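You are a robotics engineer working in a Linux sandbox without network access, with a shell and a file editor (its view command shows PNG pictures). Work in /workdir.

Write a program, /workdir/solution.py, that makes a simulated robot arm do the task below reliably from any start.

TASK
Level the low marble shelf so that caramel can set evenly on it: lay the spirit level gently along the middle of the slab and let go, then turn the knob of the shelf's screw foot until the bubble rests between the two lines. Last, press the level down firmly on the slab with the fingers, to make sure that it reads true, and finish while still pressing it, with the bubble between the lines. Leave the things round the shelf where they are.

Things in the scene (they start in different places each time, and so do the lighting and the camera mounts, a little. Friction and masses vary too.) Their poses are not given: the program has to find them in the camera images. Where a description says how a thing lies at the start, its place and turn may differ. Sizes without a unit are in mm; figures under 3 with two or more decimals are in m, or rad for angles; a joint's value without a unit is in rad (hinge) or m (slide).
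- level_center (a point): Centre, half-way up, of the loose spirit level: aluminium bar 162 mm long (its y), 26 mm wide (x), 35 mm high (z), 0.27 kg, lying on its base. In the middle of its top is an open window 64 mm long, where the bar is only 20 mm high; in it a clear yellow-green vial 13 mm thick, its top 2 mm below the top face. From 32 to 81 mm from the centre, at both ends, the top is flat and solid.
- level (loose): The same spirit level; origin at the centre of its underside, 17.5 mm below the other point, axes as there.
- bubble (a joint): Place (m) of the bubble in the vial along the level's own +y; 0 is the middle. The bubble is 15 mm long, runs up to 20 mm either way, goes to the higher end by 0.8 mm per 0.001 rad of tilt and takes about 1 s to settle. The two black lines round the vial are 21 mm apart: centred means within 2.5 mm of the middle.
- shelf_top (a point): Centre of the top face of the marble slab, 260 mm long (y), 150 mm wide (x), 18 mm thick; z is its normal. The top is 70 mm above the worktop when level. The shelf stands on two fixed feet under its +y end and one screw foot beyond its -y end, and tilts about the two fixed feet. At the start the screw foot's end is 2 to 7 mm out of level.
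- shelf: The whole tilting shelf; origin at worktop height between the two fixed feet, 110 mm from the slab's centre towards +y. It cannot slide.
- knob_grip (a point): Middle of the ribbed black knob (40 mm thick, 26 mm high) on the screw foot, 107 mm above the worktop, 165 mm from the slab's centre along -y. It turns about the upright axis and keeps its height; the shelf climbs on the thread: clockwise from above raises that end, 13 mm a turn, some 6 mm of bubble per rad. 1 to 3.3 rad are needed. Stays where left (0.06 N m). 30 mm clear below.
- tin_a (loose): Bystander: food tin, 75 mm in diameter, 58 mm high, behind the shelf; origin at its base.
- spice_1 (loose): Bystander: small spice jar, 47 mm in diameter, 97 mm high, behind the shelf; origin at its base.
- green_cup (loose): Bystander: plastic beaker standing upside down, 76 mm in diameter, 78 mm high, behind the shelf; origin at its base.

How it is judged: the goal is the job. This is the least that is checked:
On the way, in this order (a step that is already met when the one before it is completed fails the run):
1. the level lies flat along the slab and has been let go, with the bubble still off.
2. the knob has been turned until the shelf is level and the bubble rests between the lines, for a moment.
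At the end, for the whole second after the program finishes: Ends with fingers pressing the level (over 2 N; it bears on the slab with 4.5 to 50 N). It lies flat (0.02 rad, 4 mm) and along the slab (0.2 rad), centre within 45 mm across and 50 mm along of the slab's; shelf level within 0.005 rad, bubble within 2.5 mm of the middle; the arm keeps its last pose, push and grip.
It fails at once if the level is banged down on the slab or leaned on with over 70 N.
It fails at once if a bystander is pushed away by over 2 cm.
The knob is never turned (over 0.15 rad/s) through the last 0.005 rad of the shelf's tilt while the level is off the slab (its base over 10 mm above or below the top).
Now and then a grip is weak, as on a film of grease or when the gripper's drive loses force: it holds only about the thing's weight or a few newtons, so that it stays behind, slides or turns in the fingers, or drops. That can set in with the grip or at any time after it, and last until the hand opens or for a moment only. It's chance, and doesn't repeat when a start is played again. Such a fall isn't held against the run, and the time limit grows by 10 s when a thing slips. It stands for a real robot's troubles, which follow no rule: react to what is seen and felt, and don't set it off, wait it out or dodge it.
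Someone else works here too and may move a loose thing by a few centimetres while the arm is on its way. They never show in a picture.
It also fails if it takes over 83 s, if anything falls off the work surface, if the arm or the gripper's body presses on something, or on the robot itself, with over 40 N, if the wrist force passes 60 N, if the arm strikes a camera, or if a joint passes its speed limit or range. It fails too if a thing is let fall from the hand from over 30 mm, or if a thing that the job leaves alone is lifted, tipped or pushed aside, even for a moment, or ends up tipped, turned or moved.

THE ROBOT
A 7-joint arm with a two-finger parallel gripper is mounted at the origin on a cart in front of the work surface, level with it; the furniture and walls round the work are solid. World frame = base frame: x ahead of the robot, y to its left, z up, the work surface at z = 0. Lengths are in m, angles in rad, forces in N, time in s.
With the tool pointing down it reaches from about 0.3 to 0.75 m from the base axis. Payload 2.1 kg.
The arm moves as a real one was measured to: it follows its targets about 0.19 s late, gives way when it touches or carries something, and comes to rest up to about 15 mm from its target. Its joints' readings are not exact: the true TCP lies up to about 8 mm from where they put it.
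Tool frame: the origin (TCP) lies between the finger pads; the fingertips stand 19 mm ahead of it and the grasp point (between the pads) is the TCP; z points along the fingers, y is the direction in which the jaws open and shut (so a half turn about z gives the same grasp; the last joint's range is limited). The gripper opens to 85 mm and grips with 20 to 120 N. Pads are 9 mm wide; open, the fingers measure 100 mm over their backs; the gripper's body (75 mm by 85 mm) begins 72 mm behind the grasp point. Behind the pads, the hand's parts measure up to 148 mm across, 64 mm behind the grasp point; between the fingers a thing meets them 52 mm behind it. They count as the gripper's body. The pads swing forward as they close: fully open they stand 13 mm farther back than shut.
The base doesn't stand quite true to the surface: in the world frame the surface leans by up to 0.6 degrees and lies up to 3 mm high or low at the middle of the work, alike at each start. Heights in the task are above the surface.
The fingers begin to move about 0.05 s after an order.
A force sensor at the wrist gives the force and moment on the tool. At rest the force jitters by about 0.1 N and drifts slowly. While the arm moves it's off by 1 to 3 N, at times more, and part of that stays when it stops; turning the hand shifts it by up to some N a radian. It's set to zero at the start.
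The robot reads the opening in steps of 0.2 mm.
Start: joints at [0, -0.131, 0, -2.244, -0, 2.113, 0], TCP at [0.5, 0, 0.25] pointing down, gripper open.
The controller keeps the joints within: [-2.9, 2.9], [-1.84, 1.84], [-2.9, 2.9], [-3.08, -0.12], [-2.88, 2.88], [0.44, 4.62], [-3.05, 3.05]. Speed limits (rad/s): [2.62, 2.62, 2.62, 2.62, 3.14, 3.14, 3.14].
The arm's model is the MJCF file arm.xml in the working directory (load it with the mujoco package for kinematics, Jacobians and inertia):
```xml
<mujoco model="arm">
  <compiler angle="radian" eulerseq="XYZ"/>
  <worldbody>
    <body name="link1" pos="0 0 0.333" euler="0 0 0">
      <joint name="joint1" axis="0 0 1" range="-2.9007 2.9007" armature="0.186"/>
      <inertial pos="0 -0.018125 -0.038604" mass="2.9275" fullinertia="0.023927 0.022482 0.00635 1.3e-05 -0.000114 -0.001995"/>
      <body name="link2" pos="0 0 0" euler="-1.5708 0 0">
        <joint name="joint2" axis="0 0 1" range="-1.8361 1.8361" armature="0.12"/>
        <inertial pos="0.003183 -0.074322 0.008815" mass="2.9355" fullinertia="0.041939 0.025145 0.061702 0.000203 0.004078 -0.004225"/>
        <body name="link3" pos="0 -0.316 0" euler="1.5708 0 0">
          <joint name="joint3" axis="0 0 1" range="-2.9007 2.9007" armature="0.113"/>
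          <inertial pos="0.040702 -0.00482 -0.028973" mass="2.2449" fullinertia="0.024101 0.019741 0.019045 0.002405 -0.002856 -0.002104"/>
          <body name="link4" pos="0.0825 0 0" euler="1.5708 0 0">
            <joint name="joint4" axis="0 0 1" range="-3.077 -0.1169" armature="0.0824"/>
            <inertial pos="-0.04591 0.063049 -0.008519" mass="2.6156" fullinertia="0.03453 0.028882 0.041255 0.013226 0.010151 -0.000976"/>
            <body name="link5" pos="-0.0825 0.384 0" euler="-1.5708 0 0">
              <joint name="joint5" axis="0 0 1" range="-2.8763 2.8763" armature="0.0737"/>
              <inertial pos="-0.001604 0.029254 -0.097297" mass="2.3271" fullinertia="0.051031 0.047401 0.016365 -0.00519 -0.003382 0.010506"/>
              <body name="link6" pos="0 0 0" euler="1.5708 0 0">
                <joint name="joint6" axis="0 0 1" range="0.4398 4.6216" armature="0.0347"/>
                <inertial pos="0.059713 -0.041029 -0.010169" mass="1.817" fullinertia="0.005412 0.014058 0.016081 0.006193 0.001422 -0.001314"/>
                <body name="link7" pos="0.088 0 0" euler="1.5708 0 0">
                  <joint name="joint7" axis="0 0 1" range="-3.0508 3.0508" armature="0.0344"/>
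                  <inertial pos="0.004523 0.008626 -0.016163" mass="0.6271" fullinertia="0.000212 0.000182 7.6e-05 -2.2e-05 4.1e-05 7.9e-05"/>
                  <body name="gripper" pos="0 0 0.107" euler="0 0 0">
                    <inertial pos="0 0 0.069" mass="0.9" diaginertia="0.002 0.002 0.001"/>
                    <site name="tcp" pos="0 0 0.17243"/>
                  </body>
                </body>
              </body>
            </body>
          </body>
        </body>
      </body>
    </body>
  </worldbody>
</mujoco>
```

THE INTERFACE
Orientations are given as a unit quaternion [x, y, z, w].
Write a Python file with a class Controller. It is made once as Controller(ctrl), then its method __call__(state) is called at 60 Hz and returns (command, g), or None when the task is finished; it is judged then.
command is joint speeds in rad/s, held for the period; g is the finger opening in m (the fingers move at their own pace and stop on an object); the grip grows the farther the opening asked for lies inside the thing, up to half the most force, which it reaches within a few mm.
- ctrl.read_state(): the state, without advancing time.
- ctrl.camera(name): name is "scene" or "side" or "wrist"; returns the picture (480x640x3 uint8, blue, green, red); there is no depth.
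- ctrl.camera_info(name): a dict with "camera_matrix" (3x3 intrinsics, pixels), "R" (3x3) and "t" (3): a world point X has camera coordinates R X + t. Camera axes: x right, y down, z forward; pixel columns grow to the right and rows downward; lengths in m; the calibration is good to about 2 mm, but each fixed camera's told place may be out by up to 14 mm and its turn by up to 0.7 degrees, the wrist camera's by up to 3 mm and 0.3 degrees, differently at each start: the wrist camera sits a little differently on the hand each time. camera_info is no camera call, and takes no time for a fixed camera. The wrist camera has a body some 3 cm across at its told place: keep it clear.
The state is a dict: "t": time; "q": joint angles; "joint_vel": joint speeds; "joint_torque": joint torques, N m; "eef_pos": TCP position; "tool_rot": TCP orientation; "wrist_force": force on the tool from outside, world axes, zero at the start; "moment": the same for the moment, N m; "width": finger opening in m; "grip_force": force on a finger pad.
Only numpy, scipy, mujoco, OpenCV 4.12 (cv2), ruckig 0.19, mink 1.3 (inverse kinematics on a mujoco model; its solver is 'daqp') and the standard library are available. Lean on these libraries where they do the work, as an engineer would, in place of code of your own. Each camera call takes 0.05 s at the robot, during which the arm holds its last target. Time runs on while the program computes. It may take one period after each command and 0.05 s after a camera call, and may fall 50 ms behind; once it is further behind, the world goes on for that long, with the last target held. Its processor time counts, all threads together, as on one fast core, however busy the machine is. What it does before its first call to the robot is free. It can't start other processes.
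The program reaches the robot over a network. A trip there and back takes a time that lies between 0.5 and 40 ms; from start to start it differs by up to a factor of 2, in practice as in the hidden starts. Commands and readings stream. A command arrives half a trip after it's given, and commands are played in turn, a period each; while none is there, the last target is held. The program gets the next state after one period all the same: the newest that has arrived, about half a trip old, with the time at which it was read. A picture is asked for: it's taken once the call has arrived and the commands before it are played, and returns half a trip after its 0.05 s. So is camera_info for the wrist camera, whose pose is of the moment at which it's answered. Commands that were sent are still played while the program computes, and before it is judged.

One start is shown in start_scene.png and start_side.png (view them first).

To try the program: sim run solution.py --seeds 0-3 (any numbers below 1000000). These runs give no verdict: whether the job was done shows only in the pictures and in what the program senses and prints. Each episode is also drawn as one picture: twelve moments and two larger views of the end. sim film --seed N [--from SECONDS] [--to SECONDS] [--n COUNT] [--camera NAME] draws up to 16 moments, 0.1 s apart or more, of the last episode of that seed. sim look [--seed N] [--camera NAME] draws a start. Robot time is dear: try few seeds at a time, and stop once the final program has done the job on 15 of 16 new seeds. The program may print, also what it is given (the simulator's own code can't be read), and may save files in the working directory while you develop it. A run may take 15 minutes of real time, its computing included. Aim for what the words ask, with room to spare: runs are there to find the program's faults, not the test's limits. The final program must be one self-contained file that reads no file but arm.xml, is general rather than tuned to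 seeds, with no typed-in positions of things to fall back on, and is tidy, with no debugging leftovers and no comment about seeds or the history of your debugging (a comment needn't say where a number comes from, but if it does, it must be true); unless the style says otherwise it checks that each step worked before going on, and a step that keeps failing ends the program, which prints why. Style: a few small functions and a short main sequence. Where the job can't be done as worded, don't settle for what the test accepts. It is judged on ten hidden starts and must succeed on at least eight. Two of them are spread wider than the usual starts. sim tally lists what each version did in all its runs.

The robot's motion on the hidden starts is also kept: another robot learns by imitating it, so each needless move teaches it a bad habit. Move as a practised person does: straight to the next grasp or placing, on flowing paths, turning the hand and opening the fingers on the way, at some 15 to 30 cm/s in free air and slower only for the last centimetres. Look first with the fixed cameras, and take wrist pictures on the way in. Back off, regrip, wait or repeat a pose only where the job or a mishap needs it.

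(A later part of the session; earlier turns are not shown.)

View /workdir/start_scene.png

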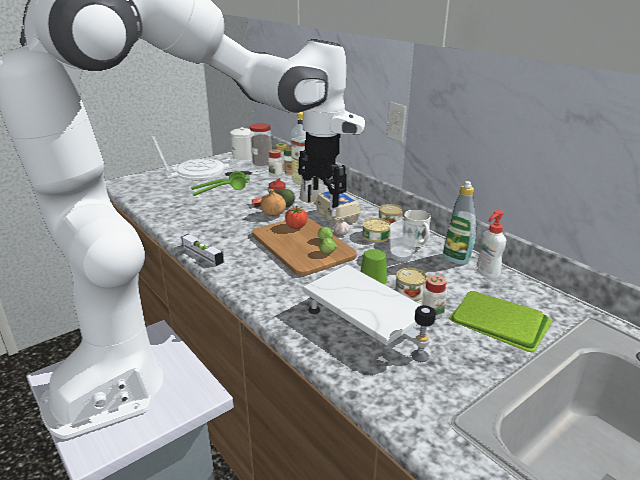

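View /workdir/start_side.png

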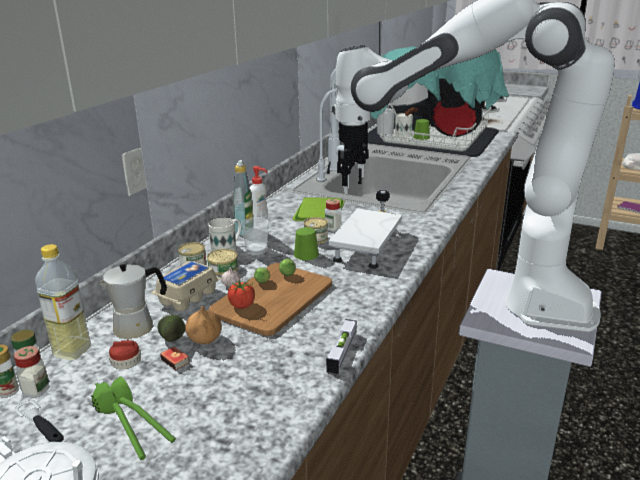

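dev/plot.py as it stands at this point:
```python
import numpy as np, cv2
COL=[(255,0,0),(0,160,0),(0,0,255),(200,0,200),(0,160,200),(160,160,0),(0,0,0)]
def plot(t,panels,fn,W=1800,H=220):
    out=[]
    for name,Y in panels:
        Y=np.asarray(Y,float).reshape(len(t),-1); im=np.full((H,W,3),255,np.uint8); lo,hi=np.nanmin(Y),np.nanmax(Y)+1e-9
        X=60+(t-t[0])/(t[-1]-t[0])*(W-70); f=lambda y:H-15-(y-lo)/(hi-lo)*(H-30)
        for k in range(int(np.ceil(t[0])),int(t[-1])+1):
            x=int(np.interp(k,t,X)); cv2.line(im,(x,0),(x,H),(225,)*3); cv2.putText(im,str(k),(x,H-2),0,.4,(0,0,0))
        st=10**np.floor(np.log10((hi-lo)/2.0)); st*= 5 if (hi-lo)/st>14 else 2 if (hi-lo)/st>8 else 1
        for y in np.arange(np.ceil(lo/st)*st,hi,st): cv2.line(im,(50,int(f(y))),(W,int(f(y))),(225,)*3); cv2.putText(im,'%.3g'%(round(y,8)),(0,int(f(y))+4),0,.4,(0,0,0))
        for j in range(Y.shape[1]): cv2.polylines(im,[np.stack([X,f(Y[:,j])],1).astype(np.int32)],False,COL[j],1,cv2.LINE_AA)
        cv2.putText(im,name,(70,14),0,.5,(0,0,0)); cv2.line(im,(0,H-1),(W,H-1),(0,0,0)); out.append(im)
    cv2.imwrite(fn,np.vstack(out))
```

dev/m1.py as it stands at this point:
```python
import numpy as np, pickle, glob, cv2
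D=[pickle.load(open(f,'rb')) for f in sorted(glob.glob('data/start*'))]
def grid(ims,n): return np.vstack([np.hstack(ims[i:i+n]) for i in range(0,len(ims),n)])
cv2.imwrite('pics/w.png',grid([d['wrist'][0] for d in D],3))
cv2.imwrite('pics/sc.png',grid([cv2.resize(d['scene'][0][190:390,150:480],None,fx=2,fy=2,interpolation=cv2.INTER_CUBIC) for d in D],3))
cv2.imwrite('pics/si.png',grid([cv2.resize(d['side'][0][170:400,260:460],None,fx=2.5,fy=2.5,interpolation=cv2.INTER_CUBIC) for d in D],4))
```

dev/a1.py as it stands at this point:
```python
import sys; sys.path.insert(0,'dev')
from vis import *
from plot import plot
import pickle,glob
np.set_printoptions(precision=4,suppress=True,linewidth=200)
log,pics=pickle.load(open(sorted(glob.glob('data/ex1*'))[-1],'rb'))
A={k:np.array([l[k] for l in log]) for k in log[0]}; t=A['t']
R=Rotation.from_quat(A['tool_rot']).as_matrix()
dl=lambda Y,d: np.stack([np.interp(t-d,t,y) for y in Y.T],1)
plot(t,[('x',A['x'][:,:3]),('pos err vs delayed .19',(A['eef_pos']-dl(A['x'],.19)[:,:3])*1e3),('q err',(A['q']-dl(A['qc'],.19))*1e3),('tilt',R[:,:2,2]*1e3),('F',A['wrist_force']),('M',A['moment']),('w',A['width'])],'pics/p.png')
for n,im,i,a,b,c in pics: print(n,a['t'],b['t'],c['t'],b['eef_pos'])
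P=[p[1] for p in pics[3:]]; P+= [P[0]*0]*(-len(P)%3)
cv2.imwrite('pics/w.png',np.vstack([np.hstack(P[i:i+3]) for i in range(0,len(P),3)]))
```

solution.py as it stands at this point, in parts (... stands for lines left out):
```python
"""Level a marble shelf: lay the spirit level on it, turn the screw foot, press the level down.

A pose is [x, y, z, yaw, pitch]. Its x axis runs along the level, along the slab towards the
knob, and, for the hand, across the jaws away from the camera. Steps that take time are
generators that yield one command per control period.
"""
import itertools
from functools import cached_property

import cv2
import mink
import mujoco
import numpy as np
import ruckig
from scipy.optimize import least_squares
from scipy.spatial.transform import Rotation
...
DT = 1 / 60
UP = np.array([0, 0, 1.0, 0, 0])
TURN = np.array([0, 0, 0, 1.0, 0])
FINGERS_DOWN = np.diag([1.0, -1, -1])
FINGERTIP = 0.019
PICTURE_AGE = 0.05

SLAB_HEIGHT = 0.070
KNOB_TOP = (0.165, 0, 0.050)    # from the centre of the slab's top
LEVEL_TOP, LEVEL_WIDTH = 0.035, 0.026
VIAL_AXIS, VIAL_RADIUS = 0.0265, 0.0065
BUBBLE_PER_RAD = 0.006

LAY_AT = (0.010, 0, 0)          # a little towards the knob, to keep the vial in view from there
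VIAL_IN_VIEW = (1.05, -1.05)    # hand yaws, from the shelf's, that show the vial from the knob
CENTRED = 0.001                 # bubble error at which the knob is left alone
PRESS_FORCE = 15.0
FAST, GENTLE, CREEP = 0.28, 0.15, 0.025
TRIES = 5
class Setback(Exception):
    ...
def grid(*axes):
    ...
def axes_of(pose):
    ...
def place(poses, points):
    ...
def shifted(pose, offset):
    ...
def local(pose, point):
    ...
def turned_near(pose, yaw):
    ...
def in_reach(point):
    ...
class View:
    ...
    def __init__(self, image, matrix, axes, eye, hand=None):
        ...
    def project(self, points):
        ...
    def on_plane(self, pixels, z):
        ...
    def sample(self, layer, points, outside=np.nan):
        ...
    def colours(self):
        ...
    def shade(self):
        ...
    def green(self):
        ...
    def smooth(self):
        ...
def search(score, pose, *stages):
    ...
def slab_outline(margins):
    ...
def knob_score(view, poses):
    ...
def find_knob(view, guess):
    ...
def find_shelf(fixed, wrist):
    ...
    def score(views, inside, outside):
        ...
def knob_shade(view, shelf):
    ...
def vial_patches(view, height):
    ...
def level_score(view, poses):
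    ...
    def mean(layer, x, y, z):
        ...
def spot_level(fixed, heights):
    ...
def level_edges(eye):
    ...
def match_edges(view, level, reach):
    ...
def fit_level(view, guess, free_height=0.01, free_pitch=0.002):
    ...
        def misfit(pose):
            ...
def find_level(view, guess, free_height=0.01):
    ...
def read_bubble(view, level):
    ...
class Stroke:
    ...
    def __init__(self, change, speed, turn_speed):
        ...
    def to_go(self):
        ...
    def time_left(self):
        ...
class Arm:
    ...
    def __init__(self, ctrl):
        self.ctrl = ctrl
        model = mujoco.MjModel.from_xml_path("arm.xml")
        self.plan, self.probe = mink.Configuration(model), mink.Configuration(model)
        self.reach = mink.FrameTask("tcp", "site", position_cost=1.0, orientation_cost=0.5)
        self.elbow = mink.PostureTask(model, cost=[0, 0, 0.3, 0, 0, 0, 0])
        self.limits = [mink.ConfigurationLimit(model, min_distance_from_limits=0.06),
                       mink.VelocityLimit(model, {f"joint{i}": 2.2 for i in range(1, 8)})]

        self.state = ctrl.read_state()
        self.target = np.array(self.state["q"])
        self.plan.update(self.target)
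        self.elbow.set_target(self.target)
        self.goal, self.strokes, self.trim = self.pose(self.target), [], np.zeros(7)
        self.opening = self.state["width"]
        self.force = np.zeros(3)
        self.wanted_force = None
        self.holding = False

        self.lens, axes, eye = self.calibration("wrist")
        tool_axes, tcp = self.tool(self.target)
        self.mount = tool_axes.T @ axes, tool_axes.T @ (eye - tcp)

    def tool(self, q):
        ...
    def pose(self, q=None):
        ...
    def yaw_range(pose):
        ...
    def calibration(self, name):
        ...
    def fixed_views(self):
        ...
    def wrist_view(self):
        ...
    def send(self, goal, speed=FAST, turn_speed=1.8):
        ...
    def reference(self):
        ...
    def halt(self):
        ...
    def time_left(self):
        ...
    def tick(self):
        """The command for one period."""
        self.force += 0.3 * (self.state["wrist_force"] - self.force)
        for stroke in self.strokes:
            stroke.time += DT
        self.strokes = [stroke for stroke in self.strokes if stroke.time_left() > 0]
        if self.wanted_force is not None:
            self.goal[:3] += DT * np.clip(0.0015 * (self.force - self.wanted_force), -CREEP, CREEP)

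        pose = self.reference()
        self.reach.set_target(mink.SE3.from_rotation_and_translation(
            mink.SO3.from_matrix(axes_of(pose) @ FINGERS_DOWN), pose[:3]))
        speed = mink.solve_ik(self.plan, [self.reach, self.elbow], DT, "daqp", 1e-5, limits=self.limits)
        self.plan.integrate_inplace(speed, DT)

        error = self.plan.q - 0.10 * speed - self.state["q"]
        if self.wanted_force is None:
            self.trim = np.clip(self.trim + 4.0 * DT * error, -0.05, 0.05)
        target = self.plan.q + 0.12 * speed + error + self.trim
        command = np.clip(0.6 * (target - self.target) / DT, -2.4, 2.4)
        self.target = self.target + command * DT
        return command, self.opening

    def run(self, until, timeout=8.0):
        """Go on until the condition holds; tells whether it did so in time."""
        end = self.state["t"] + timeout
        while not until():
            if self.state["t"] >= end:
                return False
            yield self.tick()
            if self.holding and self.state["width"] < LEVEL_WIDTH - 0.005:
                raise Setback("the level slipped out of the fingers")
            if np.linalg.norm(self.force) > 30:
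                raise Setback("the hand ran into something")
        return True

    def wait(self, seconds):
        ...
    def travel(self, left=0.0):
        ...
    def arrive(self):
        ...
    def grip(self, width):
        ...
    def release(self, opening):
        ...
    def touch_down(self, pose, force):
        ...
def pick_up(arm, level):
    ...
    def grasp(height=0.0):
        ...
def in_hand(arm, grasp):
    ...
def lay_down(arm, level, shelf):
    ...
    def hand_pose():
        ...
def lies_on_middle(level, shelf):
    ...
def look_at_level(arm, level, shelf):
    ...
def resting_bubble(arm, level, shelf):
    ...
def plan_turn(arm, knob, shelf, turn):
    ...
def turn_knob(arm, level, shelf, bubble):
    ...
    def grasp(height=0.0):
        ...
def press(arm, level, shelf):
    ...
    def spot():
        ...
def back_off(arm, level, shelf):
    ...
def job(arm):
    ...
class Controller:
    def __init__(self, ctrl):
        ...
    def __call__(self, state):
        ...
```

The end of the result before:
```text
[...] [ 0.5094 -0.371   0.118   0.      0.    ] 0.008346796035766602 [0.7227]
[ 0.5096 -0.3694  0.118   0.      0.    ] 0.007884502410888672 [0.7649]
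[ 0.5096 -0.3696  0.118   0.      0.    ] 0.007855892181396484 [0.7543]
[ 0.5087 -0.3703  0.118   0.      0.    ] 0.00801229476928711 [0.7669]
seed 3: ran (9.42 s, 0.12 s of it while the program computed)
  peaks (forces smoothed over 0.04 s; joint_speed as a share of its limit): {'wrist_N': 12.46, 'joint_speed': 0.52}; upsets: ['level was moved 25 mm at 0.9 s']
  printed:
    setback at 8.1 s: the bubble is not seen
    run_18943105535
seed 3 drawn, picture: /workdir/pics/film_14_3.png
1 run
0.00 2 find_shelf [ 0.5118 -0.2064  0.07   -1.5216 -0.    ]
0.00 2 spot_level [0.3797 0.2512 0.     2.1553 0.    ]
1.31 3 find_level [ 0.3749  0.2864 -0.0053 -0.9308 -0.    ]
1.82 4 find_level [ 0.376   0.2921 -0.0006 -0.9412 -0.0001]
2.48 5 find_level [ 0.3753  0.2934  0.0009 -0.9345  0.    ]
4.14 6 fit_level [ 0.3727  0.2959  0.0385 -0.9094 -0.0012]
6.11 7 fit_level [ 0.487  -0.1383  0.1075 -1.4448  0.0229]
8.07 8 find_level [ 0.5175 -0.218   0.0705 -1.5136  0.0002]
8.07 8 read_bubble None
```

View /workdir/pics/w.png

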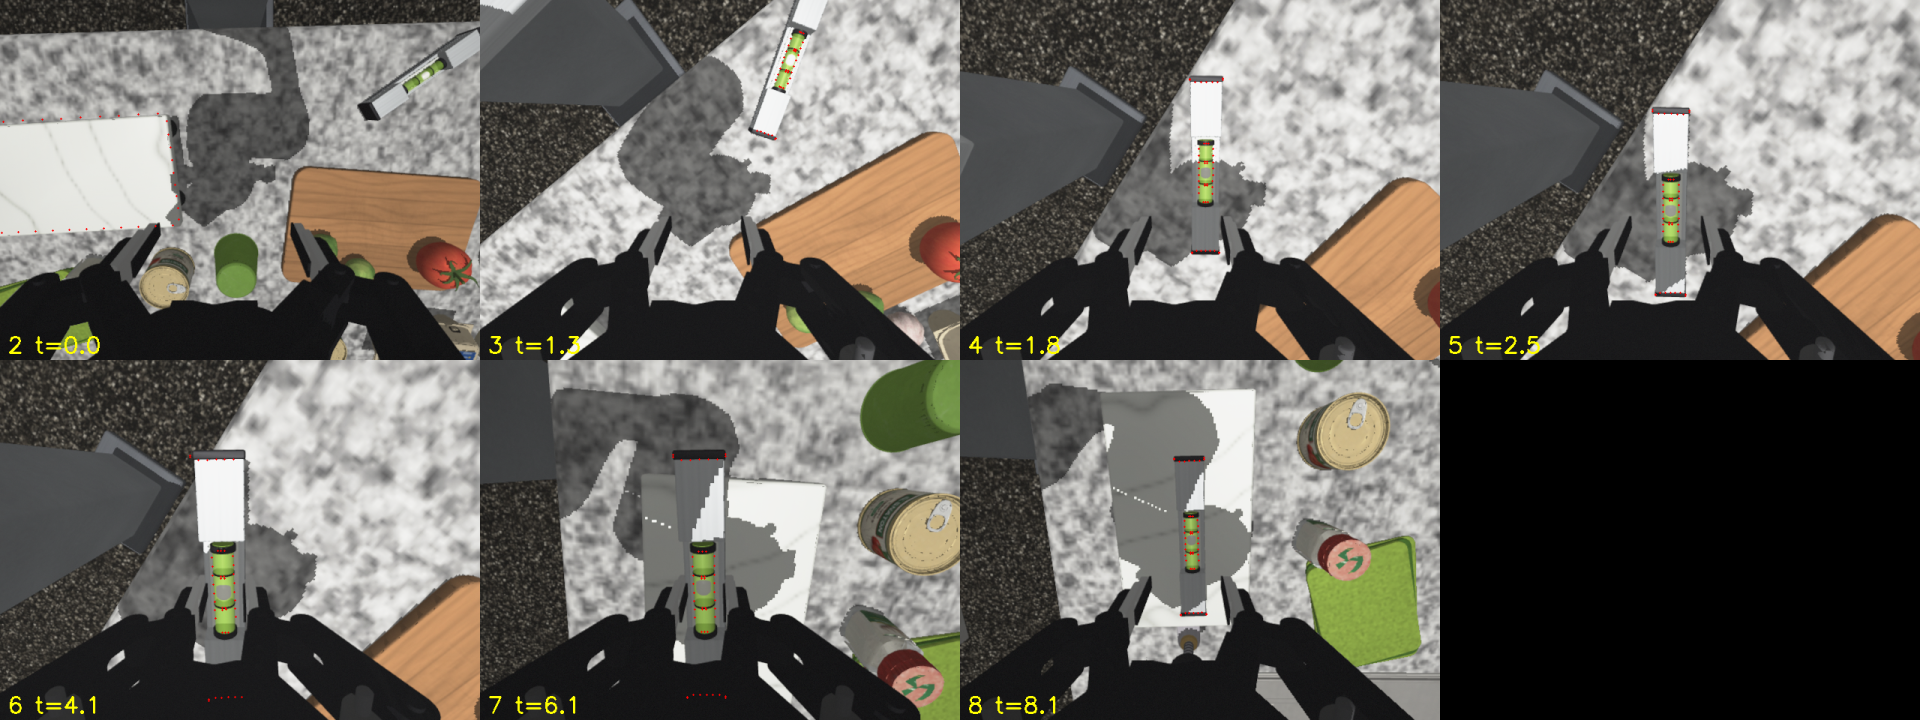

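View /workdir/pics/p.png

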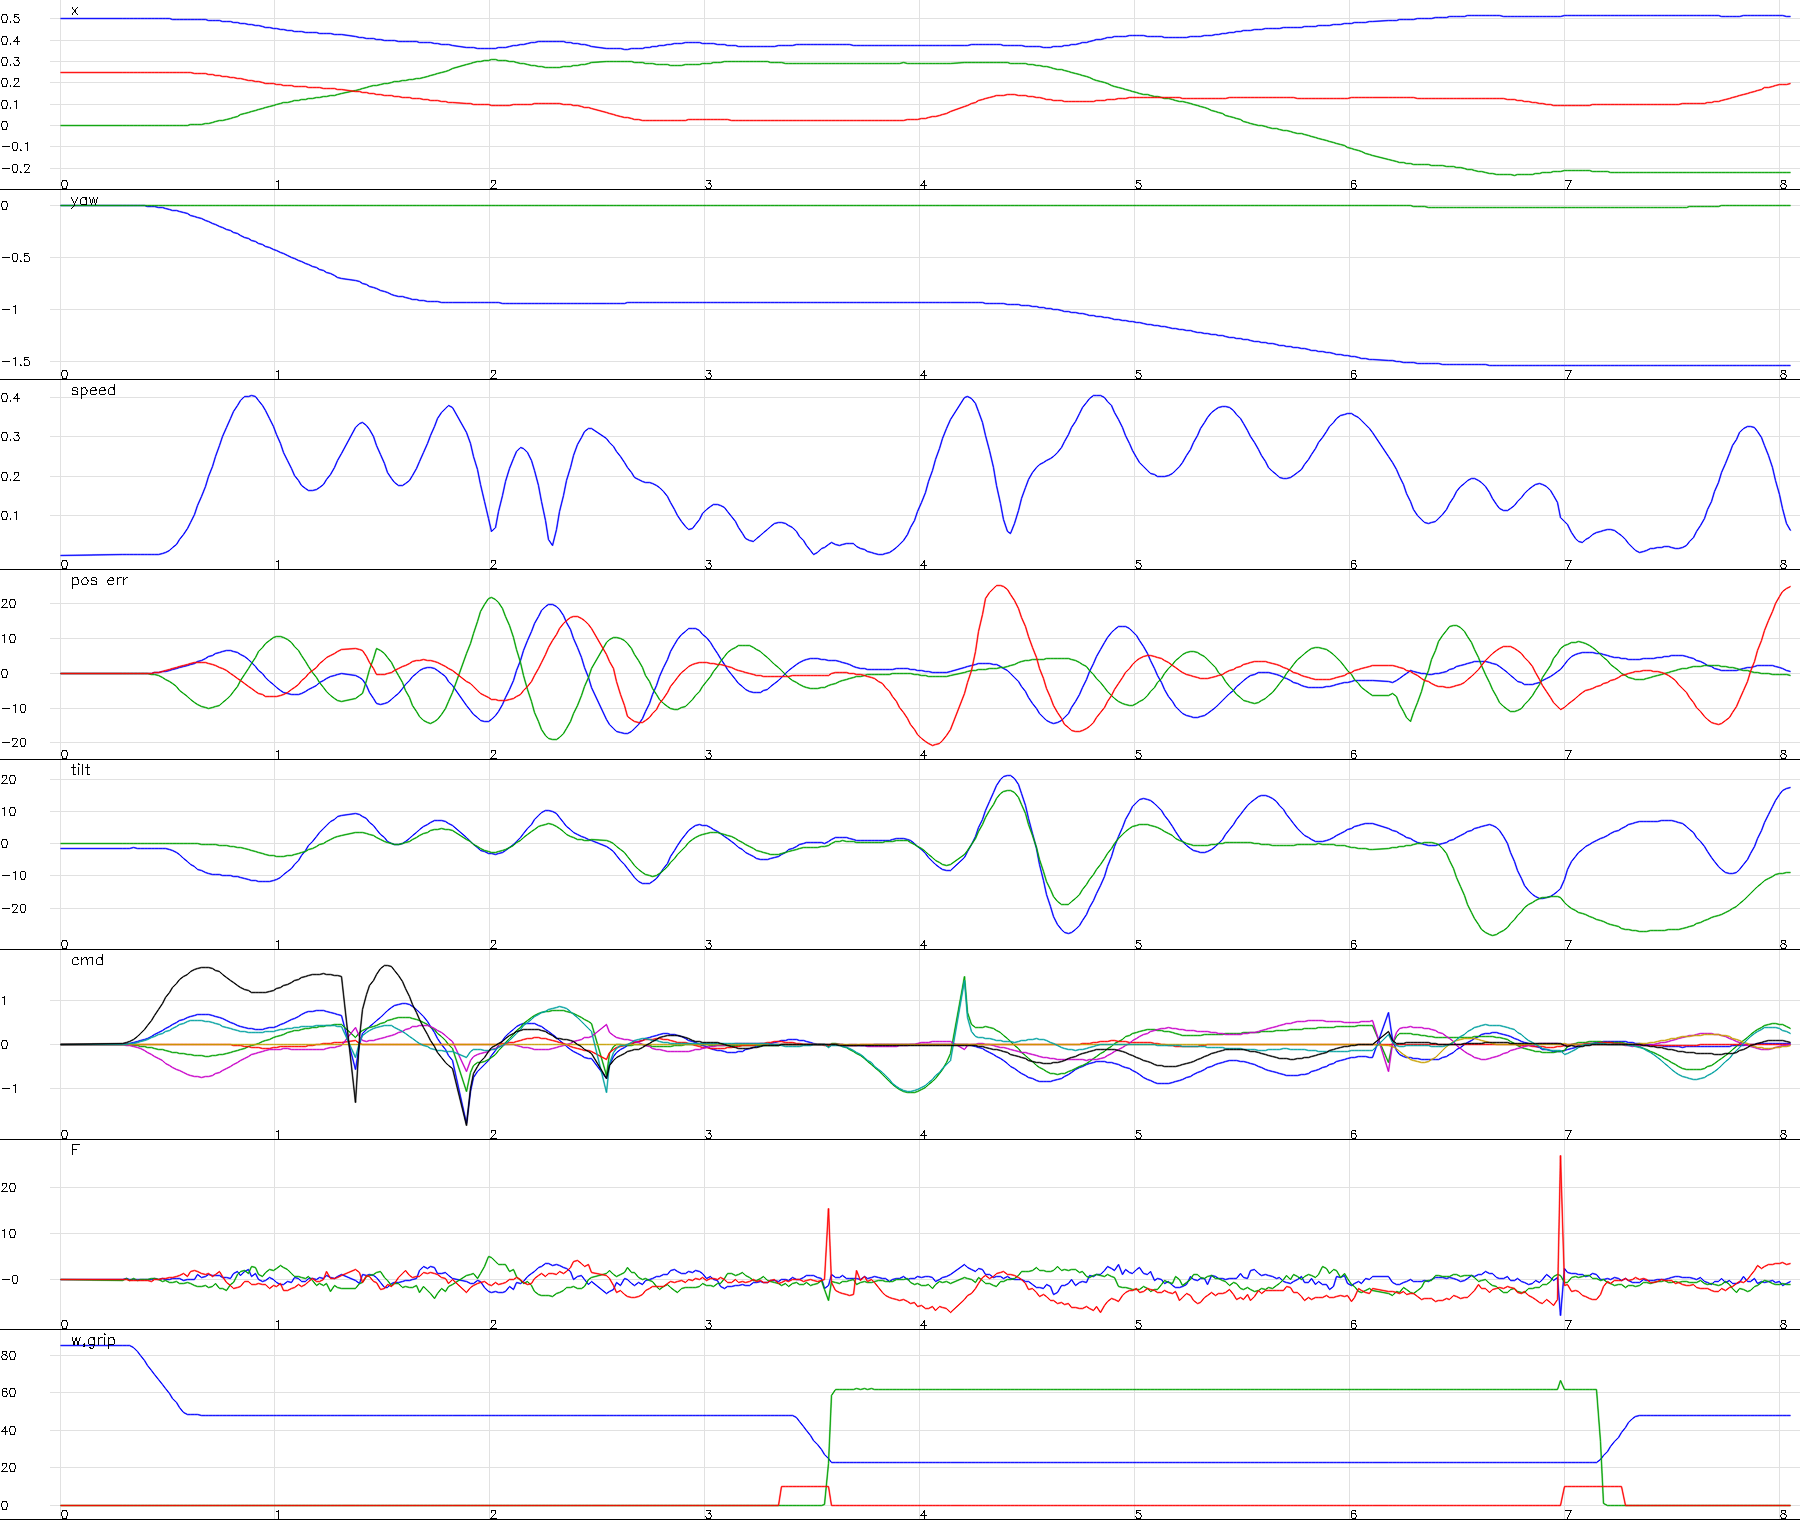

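```bash
cd /workdir; cat > dev/id.py <<'E'
import numpy as np, pickle, glob, mujoco
from scipy.optimize import least_squares
np.set_printoptions(precision=3,suppress=True,linewidth=200)
m=mujoco.MjModel.from_xml_path('arm.xml'); d=mujoco.MjData(m)
def load():
    out=[]
    log,_=pickle.load(open(sorted(glob.glob('data/ex1*'))[-1],'rb')); A={k:np.array([l[k] for l in log]) for k in log[0]}; A['tg']=A['qc']; n=np.searchsorted(A['t'],20.5); out.append({k:v[:n] for k,v in A.items()})
    log,_,_=pickle.load(open('data/run_18943105535.pkl','rb')); A={k:np.array([l[k] for l in log]) for k in log[0]}; A['tg']=A['q'][0]+np.cumsum(A['cmd'],0)/60; n=np.searchsorted(A['t'],6.9); out.append({k:v[:n] for k,v in A.items()})
    return out
KQ=np.array([40,30,50,25,35,25,10.]);DQ=np.array([4,6,5,5,3,2,1.]);KX=np.array([750,750,750,15,15,15.]);DX=np.array([37,37,37,2,2,2.])
J=np.zeros((6,7))
class Plant:
    def __init__(s,p,q0,h=1/240):
        s.m=mujoco.MjModel.from_xml_path('arm.xml'); s.m.opt.timestep=h; s.m.opt.gravity[:]=0; s.d=mujoco.MjData(s.m); s.d.qpos[:]=q0; s.p=p; s.h=h
        s.m.dof_frictionloss[:]=np.abs(p[6:13]); s.m.dof_solimp[:,:2]=[.99,.999]; s.m.dof_damping[:]=DQ*p[3]; s.m.opt.integrator=3; s.f=np.array(q0,float); mujoco.mj_forward(s.m,s.d)
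    def step(s,tg,F=None):
        p,d=s.p,s.d; s.f+=(tg-s.f)*(1-np.exp(-s.h/max(abs(p[5]),1e-4)))
        mujoco.mj_jacSite(s.m,d,J[:3],J[3:],0); e=s.f-d.qpos
        d.qfrc_applied[:]=KQ*p[1]*e+J.T@(KX*np.repeat([p[2],p[13]],3)*(J@e)-DX*p[4]*(J@d.qvel))+d.qfrc_bias+(0 if F is None else J[:3].T@F)
        mujoco.mj_step(s.m,d)
def simulate(p,A):
    P=Plant(p,A['q'][0]); ts=np.arange(A['t'][0],A['t'][-1],P.h)
    tt=np.stack([A['t'],np.minimum(A['t']+1/60,np.r_[A['t'][1:],1e9]-1e-6)],1).ravel(); vv=np.stack([np.vstack([A['q'][:1],A['tg'][:-1]]),A['tg']],1).reshape(-1,7)
    T=np.stack([np.interp(ts-p[0],tt,v) for v in vv.T],1); Q=[]
    for tg in T: Q.append(P.d.qpos.copy()); P.step(tg)
    Q=np.array(Q); return np.stack([np.interp(A['t'],ts,q) for q in Q.T],1)
if __name__=='__main__':
    L=load(); f=lambda p: np.concatenate([(simulate(p,A)-A['q'])[::3].ravel()*w for A,w in zip(L,(1,2))])
    p0=np.array([.03,1,1,1,1,.02,.8,.8,.8,.8,.5,.5,.3,1]); r=least_squares(f,p0,diff_step=0.02,x_scale=p0,max_nfev=15)
    print(r.x,[np.std(simulate(r.x,A)-A['q'],0)*1e3 for A in L]); np.save('data/plant.npy',r.x)
E
time OMP_NUM_THREADS=1 python dev/id.py
python - <<'E'
import pickle,cv2,numpy as np
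log,pics,ev=pickle.load(open('/workdir/data/run_18943105535.pkl','rb'))
im=pics[8][1]; print(im[215:275:2,307])
cv2.imwrite('/workdir/pics/w.png',np.hstack([cv2.resize(pics[k][1][y:y+150,260:350],None,fx=6,fy=6,interpolation=cv2.INTER_CUBIC) for k,y in((5,200),(7,220),(8,170))]))
E
```

View /workdir/pics/w.png

```text
[0.026 1.525 0.497 1.631 0.693 0.064 1.19  0.752 0.927 0.61  1.412 0.84  0.424 0.857] [array([2.444, 4.226, 1.341, 3.883, 1.941, 2.948, 2.276]), array([2.47 , 6.535, 2.138, 2.148, 0.761, 5.441, 2.886])]
[[103 202 167]
 [102 202 167]
 [100 201 164]
 [101 202 165]
 [ 99 197 163]
 [ 81 176 142]
 [ 72 165 130]
 [ 41  80  65]
 [ 90 178 147]
 [105 176 152]
 [127 134 135]
 [122 129 130]
 [122 129 129]
 [122 130 129]
 [122 130 129]
 [120 127 127]
 [ 98 180 151]
 [ 90 187 152]
 [ 82 177 142]
 [ 66 157 122]
 [ 65 157 121]
 [ 34  56  49]
 [ 87 185 149]
 [ 87 185 150]
 [ 86 183 148]
 [ 88 184 149]
 [ 87 184 149]
 [ 87 183 148]
 [ 87 183 148]
 [ 83 179 144]]

real	1m43.745s
user	1m43.307s
sys	0m0.291s
```

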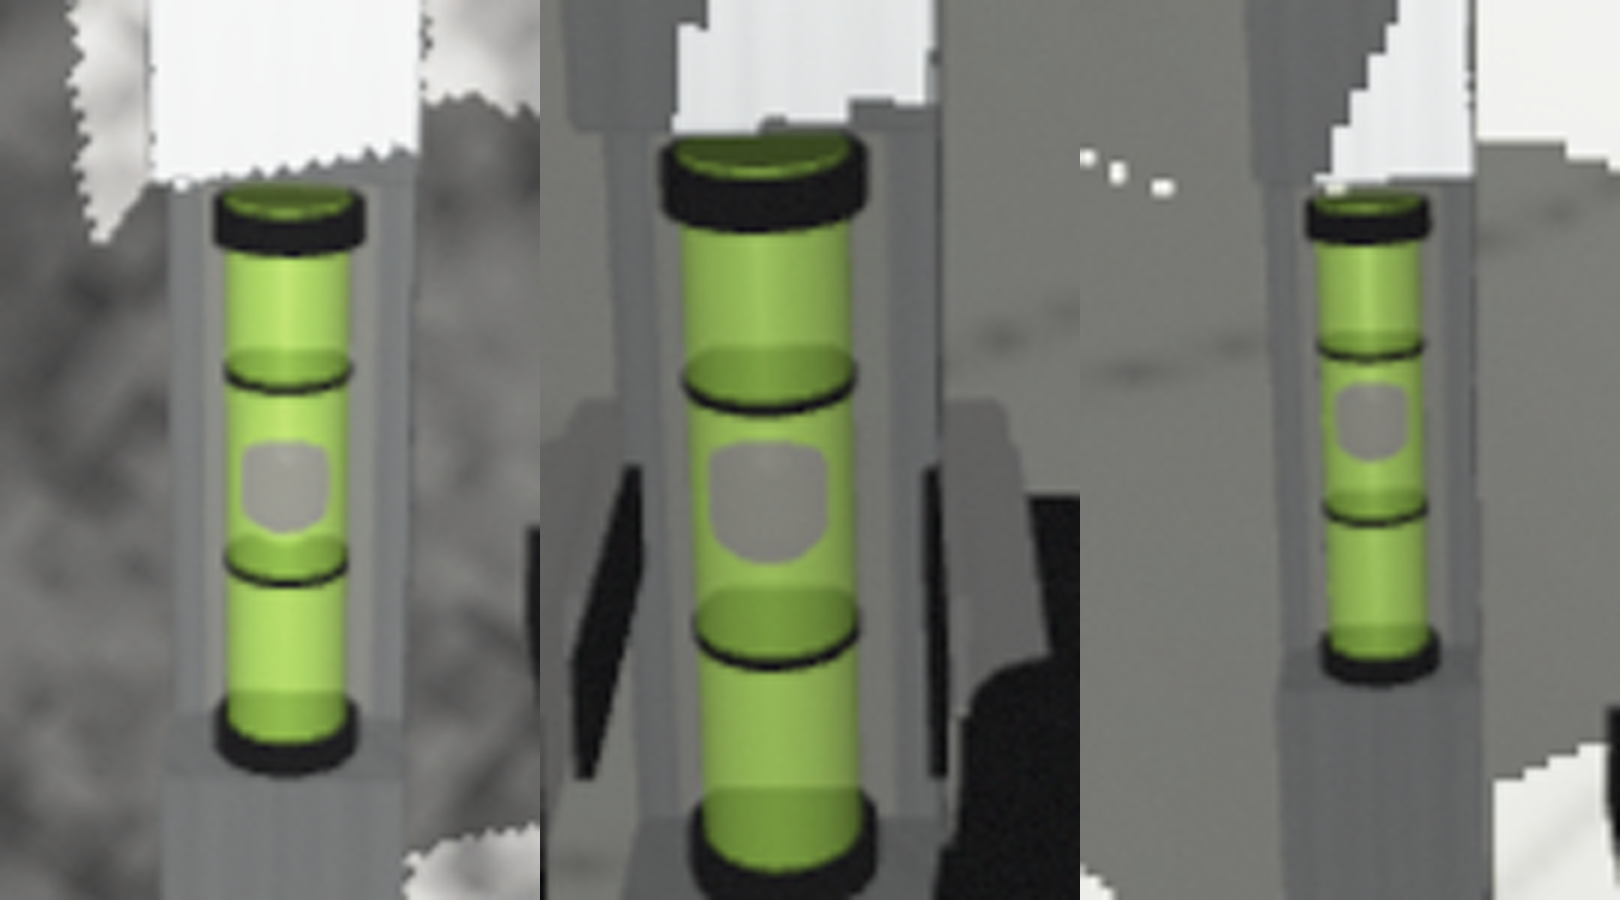

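```bash
cd /workdir; python - <<'E'
s=open('solution.py').read()
a=s.index('        error = self.plan.q - 0.10'); b=s.index('    def run(self')
s=s[:a]+'''        self.history.append((self.state["t"], self.plan.q))
        error = next(q for t, q in self.history if t >= self.state["t"] - DEAD_TIME) - self.state["q"]
        if self.wanted_force is None:
            self.trim = np.clip(self.trim + KI * DT * error, -0.05, 0.05)
        target = self.plan.q + self.lead(speed) + self.trim
        command = np.clip((target - self.target) / DT, -2.4, 2.4)
        self.target = self.target + command * DT
        return command, self.opening

    def lead(self, speed):
        """How far the joint targets must be ahead to overcome inertia, damping and friction."""
        jacobian = self.plan.get_frame_jacobian("tcp", "site")
        stiffness = np.diag(JOINT_STIFFNESS) + jacobian.T @ np.diag(TOOL_STIFFNESS) @ jacobian
        damping = np.diag(JOINT_DAMPING) + jacobian.T @ np.diag(TOOL_DAMPING) @ jacobian
        torque = (KM*self.plan.get_inertia_matrix() @ (speed - self.speed) / DT + KD*damping @ speed
                  + KF*FRICTION * np.tanh(speed / EPS))
        self.speed = speed
        self.ahead += AL * (np.linalg.solve(stiffness, torque) - self.ahead)
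        return self.ahead

'''+s[b:]
s=s.replace("        self.holding = False\n","        self.holding = False\n        self.speed, self.ahead, self.history = np.zeros(7), np.zeros(7), deque(maxlen=20)\n",1)
s=s.replace("import itertools\n","import itertools\nfrom collections import deque\n")
s=s.replace("SLAB_HEIGHT = 0.070\n",'''# The arm's response to its targets, fitted to recorded motion.
JOINT_STIFFNESS = [61, 46, 76, 38, 53, 38, 15]
JOINT_DAMPING = [6.5, 9.8, 8.2, 8.2, 4.9, 3.3, 1.6]
TOOL_STIFFNESS = [370] * 3 + [13] * 3
TOOL_DAMPING = [26] * 3 + [1.4] * 3
FRICTION = np.array([1.2, 0.75, 0.9, 0.6, 1.4, 0.85, 0.4])
DEAD_TIME = 0.13
KI,KM,KD,KF,EPS,AL=2,1,1,.8,.02,.5

SLAB_HEIGHT = 0.070
''',1)
open('solution.py','w').write(s)
E
cat > dev/tune.py <<'E'
import sys; sys.path[:0]=['.','dev']
import solution as S
from solution import *
from id import Plant
from plot import plot
import pickle,glob
np.set_printoptions(precision=2,suppress=True,linewidth=200)
info=pickle.load(open(sorted(glob.glob('data/start*'))[0],'rb'))['wrist'][1]
class Fake:
    def __init__(s,p):
        s.tg=np.array([0,-0.131,0,-2.244,0,2.113,0]); s.P=Plant(p,s.tg); s.buf=deque([s.tg.copy()]*max(1,round(p[0]*240))); s.t=0; s.log=[]
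    def adv(s,v):
        for i in range(4): s.tg=s.tg+v/240; s.buf.append(s.tg); s.P.step(s.buf.popleft())
        s.t+=DT; s.log.append(np.r_[s.t,s.P.d.site_xpos[0],s.P.d.site_xmat[0][[2,5]],v])
    def read_state(s): return dict(t=s.t,q=s.P.d.qpos.copy(),joint_vel=s.P.d.qvel.copy(),width=.08,wrist_force=np.zeros(3))
    def camera_info(s,n): return info
    def camera(s,n):
        for i in range(3): s.adv(np.zeros(7))
        return np.zeros((480,640,3),np.uint8)
def seq(arm,M):
    g=np.array([.38,.29,.108,-.9,0]); arm.send(g); yield from arm.travel(.6); arm.wrist_view(); yield from arm.travel(.15); arm.wrist_view()
    g=g+[.004,.003,0,0,0]; arm.send(g); yield from arm.travel(.3); g=g-.085*UP; arm.send(g,GENTLE); yield from arm.wait(.3); arm.wrist_view()
    yield from arm.travel(); 
    for i in range(3): yield from arm.wait(.15); M.append(np.linalg.norm((arm.pose()-g)[:3])*1e3)
    arm.send(g+.105*UP); yield from arm.travel(.35); arm.wrist_view(); g=np.array([.5,-.2,.128,-1.5,0]); arm.send(g); yield from arm.travel(.5); arm.wrist_view(); yield from arm.travel(.3)
    arm.send(g-.025*UP,GENTLE); yield from arm.travel(.15); arm.send(g-.055*UP,CREEP); yield from arm.run(lambda: arm.pose()[2]<g[2]-.035); z=arm.pose(); yield from arm.wait(DT); M+= [(z[2]-arm.pose()[2])*6e4, np.linalg.norm((z-g)[:2])*1e3]
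    arm.halt(); yield from arm.wait(.4); arm.send(arm.goal+.075*UP); yield from arm.travel(); g=np.array([.5,-.37,.165,-3,0]); arm.send(g); yield from arm.travel(.2); g=g-.05*UP; arm.send(g,GENTLE); yield from arm.travel()
    for i in range(3): yield from arm.wait(.15); M.append(np.linalg.norm((arm.pose()-g)[:3])*1e3)
    yield from arm.wait(1)
def run(p,**k):
    for n,v in k.items(): setattr(S,n,v)
    c=Fake(p); arm=Arm(c); M=[]; X=[]
    for v,g in seq(arm,M): X.append(np.r_[c.t,arm.reference()]); c.adv(v); arm.state=c.read_state()
    L=np.array(c.log); X=np.array(X); t=L[:,0]; e=L[:,1:4]-np.stack([np.interp(t-S.DEAD_TIME,X[:,0],x) for x in X.T[1:4]],1)
    V=np.gradient(L[:,1:4],t,axis=0); sp=np.linalg.norm(V,axis=1)
    print(k,np.array(M),'rms %.1f max %.1f vmax %.2f acc %.2f'%(e.std()*1e3,abs(e).max()*1e3,sp.max(),np.gradient(V,t,axis=0).std()))
    return t,[('speed',sp),('err',e*1e3),('cmd',L[:,6:])]
if __name__=='__main__':
    p=np.load('data/plant.npy'); P=[]
    for k in (dict(KI=2,KM=0,KD=0,KF=0,DEAD_TIME=.22),dict(KI=1.5,KM=0,KD=0,KF=.8,DEAD_TIME=.2),dict(KI=2,KM=1,KD=1,KF=.8,DEAD_TIME=.11),dict(KI=2,KM=1,KD=1,KF=1,DEAD_TIME=.12),dict(KI=1,KM=1,KD=1,KF=1,DEAD_TIME=.12),dict(KI=2,KM=.5,KD=.5,KF=1,DEAD_TIME=.17)):
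        t,pp=run(p,**k); P.append((t,pp))
    n=min(len(t) for t,_ in P)
    plot(P[0][0][:n],[(a,b[:n]) for i in (0,3,5) for a,b in P[i][1]],'pics/p.png',H=180)
E
OMP_NUM_THREADS=1 python dev/tune.py
```

View /workdir/pics/p.png

```text
{'KI': 2, 'KM': 0, 'KD': 0, 'KF': 0, 'DEAD_TIME': 0.22} [ 4.96  4.33  4.29 23.13  4.68  4.12  5.26  5.11] rms 3.0 max 9.2 vmax 0.31 acc 0.23
{'KI': 1.5, 'KM': 0, 'KD': 0, 'KF': 0.8, 'DEAD_TIME': 0.2} [ 6.36  4.    3.35 10.37  2.13  6.09  5.79  4.51] rms 2.7 max 9.7 vmax 0.31 acc 0.23
{'KI': 2, 'KM': 1, 'KD': 1, 'KF': 0.8, 'DEAD_TIME': 0.11} [ 1.25  0.8   0.61 27.61  0.83  1.49  1.47  1.42] rms 1.7 max 12.3 vmax 0.30 acc 0.24
{'KI': 2, 'KM': 1, 'KD': 1, 'KF': 1, 'DEAD_TIME': 0.12} [ 2.68  2.61  2.6  28.51  1.22  2.53  1.6   0.89] rms 2.1 max 10.3 vmax 0.29 acc 0.24
{'KI': 1, 'KM': 1, 'KD': 1, 'KF': 1, 'DEAD_TIME': 0.12} [ 4.    3.9   3.47 26.57  5.02  1.6   1.48  1.46] rms 2.3 max 12.1 vmax 0.29 acc 0.24
{'KI': 2, 'KM': 0.5, 'KD': 0.5, 'KF': 1, 'DEAD_TIME': 0.17} [ 3.26  1.69  1.31 18.86  2.84  3.1   2.52  1.47] rms 2.0 max 6.7 vmax 0.29 acc 0.22
```

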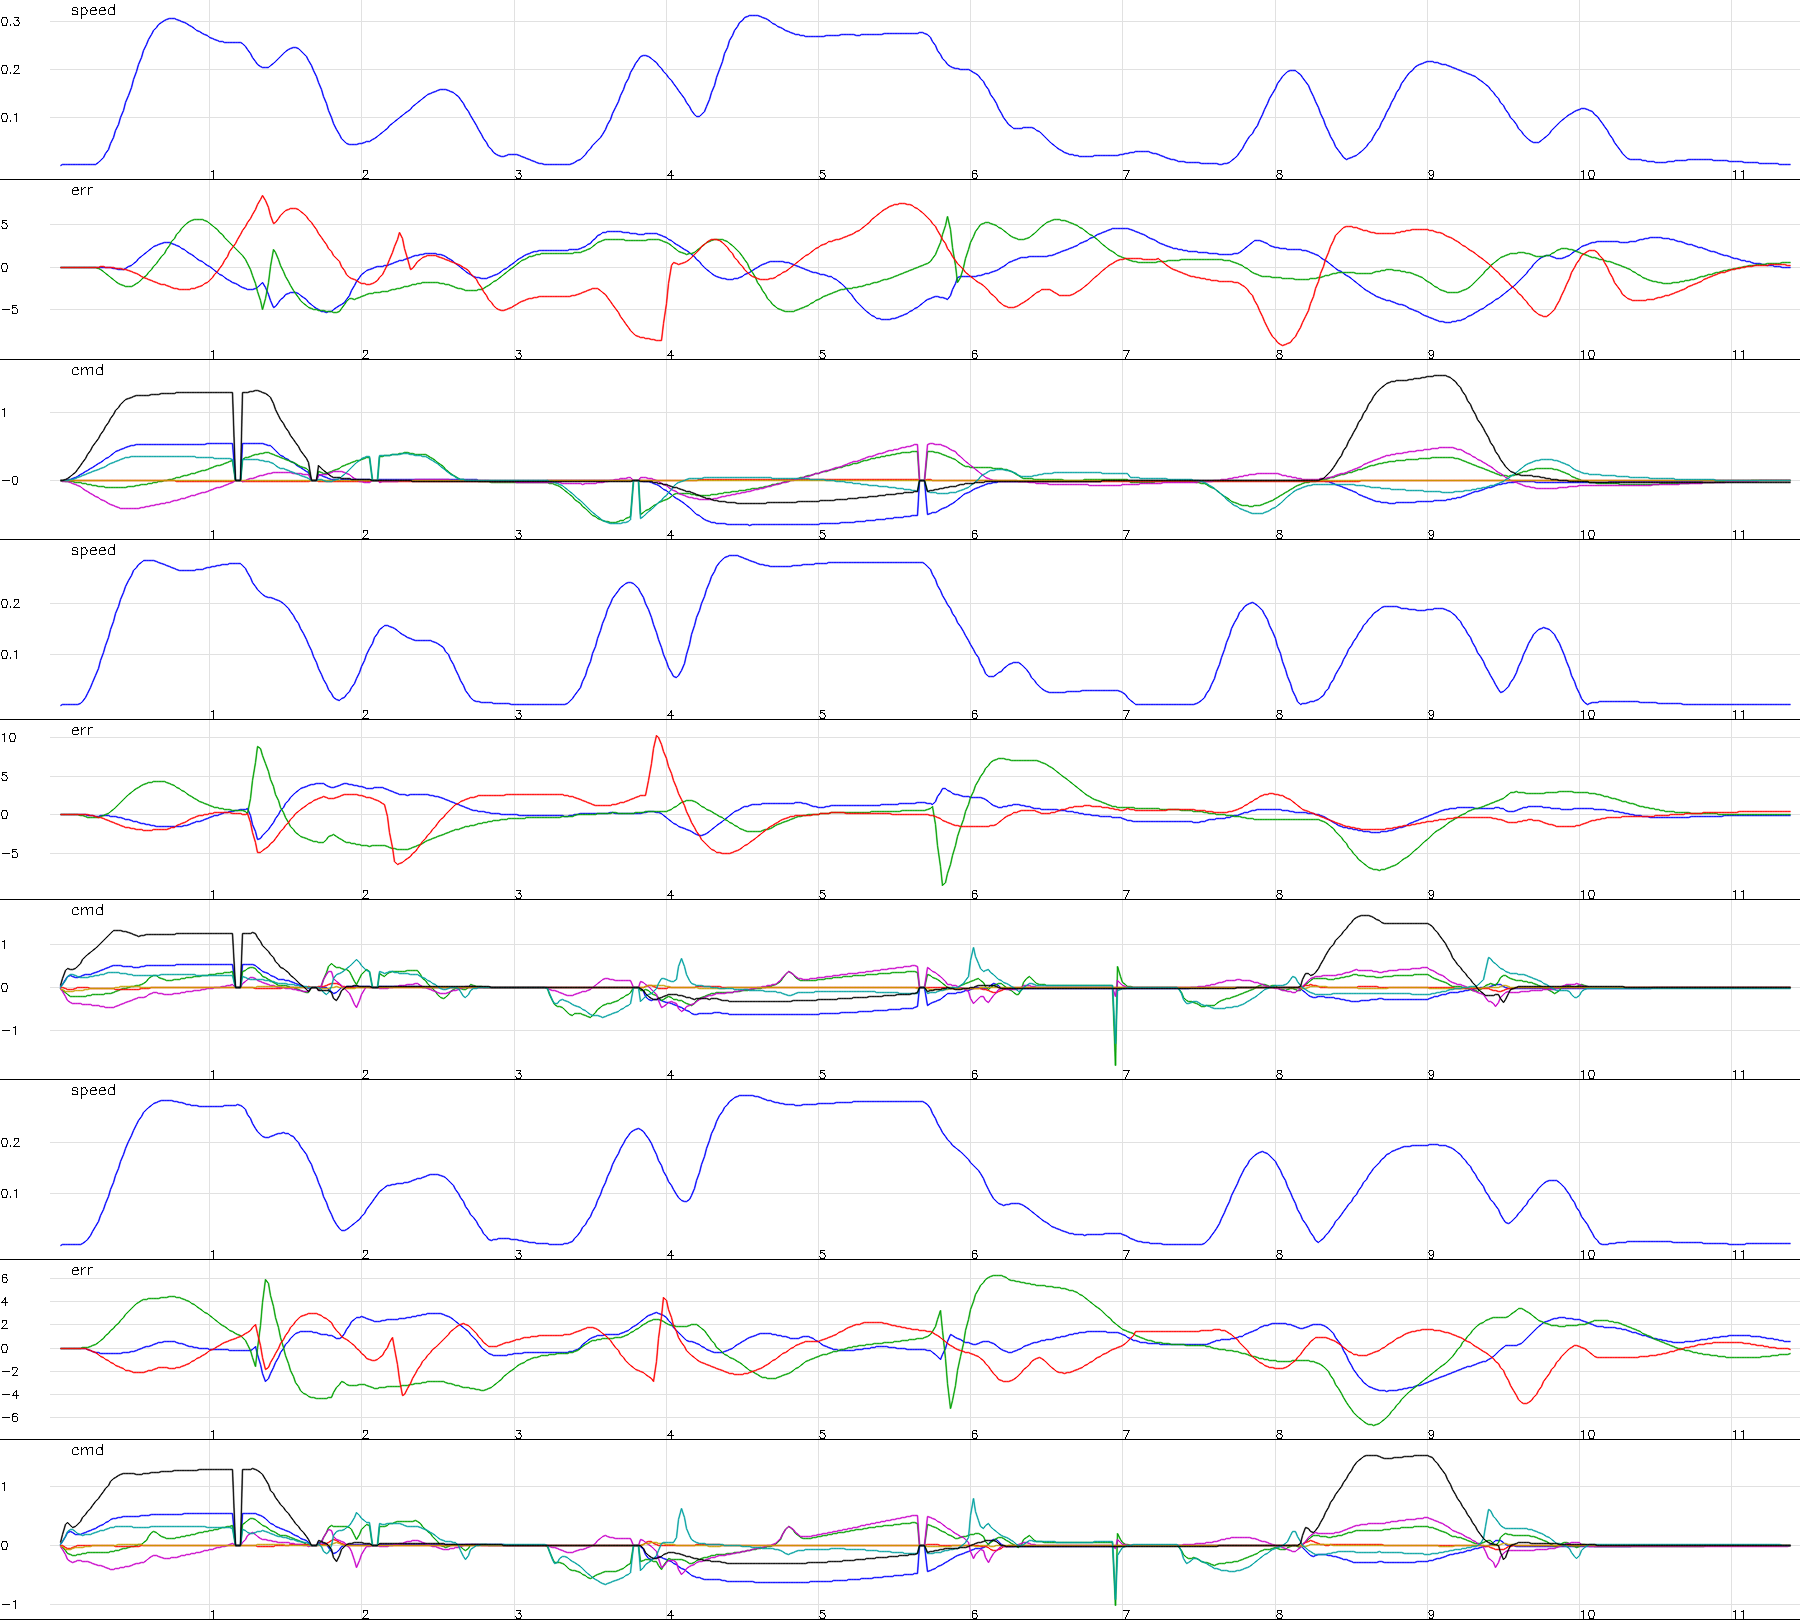

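```bash
cd /workdir; python - <<'E'
s=open('solution.py').read()
s=s.replace("self.trim = np.clip(self.trim + KI * DT * error, -0.05, 0.05)","gain = KI / (1 + speed @ speed / GATE)\n            self.trim = np.clip(self.trim + gain * DT * error, -0.04, 0.04)")
s=s.replace("@ (speed - self.speed) / DT +","@ np.clip((speed - self.speed) / DT, -4, 4) +")
s=s.replace("KI,KM,KD,KF,EPS,AL=2,1,1,.8,.02,.5","KI,KM,KD,KF,EPS,AL,GATE=2,1,1,.8,.02,.5,.1")
open('solution.py','w').write(s)
s=open('dev/tune.py').read()
s=s[:s.index("if __name__")].replace("travel(.35)","travel(.45)").replace("travel(.3)","travel(.42)")+'''
p=np.load('data/plant.npy')
for k in (dict(KI=3,KM=1,KD=1,KF=.8,DEAD_TIME=.11,AL=.5,GATE=.1),dict(KI=3,KM=1,KD=1,KF=.9,DEAD_TIME=.11,AL=.3,GATE=.1),dict(KI=3,KM=.7,KD=.7,KF=.9,DEAD_TIME=.14,AL=.4,GATE=.1),dict(KI=3,KM=1,KD=1,KF=.9,DEAD_TIME=.11,AL=.4,GATE=.02),dict(KI=1.5,KM=1,KD=1,KF=.9,DEAD_TIME=.11,AL=.4,GATE=.1)):
    for f,d in ((1,0),(.7,0),(1.3,.02)):
        q=p.copy(); q[6:13]*=f; q[0]+=d; run(q,**k)
    print()
'''
open('dev/tune.py','w').write(s)
E
OMP_NUM_THREADS=1 python dev/tune.py
```

```text
{'KI': 3, 'KM': 1, 'KD': 1, 'KF': 0.8, 'DEAD_TIME': 0.11, 'AL': 0.5, 'GATE': 0.1} [ 0.78  0.73  0.69 28.33  0.99  2.66  2.39  1.62] rms 1.6 max 11.5 vmax 0.29 acc 0.24
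{'KI': 3, 'KM': 1, 'KD': 1, 'KF': 0.8, 'DEAD_TIME': 0.11, 'AL': 0.5, 'GATE': 0.1} [ 0.56  0.5   0.48 25.43  1.23  1.62  0.73  0.38] rms 1.9 max 13.5 vmax 0.29 acc 0.24
{'KI': 3, 'KM': 1, 'KD': 1, 'KF': 0.8, 'DEAD_TIME': 0.11, 'AL': 0.5, 'GATE': 0.1} [ 2.    1.93  1.54 31.84  1.48  2.22  2.2   2.14] rms 2.4 max 10.3 vmax 0.30 acc 0.24

{'KI': 3, 'KM': 1, 'KD': 1, 'KF': 0.9, 'DEAD_TIME': 0.11, 'AL': 0.3, 'GATE': 0.1} [ 1.97  1.21  1.15 25.1   0.6   3.27  1.07  0.84] rms 2.1 max 14.3 vmax 0.30 acc 0.25
{'KI': 3, 'KM': 1, 'KD': 1, 'KF': 0.9, 'DEAD_TIME': 0.11, 'AL': 0.3, 'GATE': 0.1} [ 1.16  1.28  1.2  22.04  1.25  3.08  0.59  1.66] rms 2.3 max 13.7 vmax 0.30 acc 0.25
{'KI': 3, 'KM': 1, 'KD': 1, 'KF': 0.9, 'DEAD_TIME': 0.11, 'AL': 0.3, 'GATE': 0.1} [ 3.85  3.47  2.44 27.    3.52  5.57  4.42  2.23] rms 2.8 max 12.3 vmax 0.30 acc 0.25

{'KI': 3, 'KM': 0.7, 'KD': 0.7, 'KF': 0.9, 'DEAD_TIME': 0.14, 'AL': 0.4, 'GATE': 0.1} [ 2.06  0.98  0.43 19.35  1.34  2.7   2.07  1.06] rms 1.8 max 10.4 vmax 0.29 acc 0.23
{'KI': 3, 'KM': 0.7, 'KD': 0.7, 'KF': 0.9, 'DEAD_TIME': 0.14, 'AL': 0.4, 'GATE': 0.1} [ 1.6   0.48  0.41 18.5   1.27  2.42  1.06  0.75] rms 1.9 max 11.3 vmax 0.29 acc 0.22
{'KI': 3, 'KM': 0.7, 'KD': 0.7, 'KF': 0.9, 'DEAD_TIME': 0.14, 'AL': 0.4, 'GATE': 0.1} [ 3.64  2.45  1.68 22.5   1.67  3.58  3.03  2.61] rms 2.5 max 8.6 vmax 0.29 acc 0.23

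{'KI': 3, 'KM': 1, 'KD': 1, 'KF': 0.9, 'DEAD_TIME': 0.11, 'AL': 0.4, 'GATE': 0.02} [ 1.38  1.16  0.82 28.38  0.46  3.53  2.16  1.17] rms 1.9 max 13.2 vmax 0.29 acc 0.24
{'KI': 3, 'KM': 1, 'KD': 1, 'KF': 0.9, 'DEAD_TIME': 0.11, 'AL': 0.4, 'GATE': 0.02} [ 1.51  1.15  0.98 25.62  1.73  3.81  2.11  1.27] rms 2.5 max 15.6 vmax 0.29 acc 0.25
{'KI': 3, 'KM': 1, 'KD': 1, 'KF': 0.9, 'DEAD_TIME': 0.11, 'AL': 0.4, 'GATE': 0.02} [ 1.82  1.77  1.62 31.47  2.58  5.41  5.08  3.72] rms 2.7 max 9.9 vmax 0.30 acc 0.25

{'KI': 1.5, 'KM': 1, 'KD': 1, 'KF': 0.9, 'DEAD_TIME': 0.11, 'AL': 0.4, 'GATE': 0.1} [ 1.38  1.35  1.32 26.81  1.02  3.48  2.99  2.73] rms 1.8 max 12.7 vmax 0.29 acc 0.24
{'KI': 1.5, 'KM': 1, 'KD': 1, 'KF': 0.9, 'DEAD_TIME': 0.11, 'AL': 0.4, 'GATE': 0.1} [ 1.39  1.02  0.98 24.48  0.28  2.59  1.14  0.95] rms 2.1 max 14.6 vmax 0.29 acc 0.24
{'KI': 1.5, 'KM': 1, 'KD': 1, 'KF': 0.9, 'DEAD_TIME': 0.11, 'AL': 0.4, 'GATE': 0.1} [ 2.03  1.98  1.94 29.35  1.24  3.48  3.43  3.36] rms 2.3 max 8.7 vmax 0.30 acc 0.25
```

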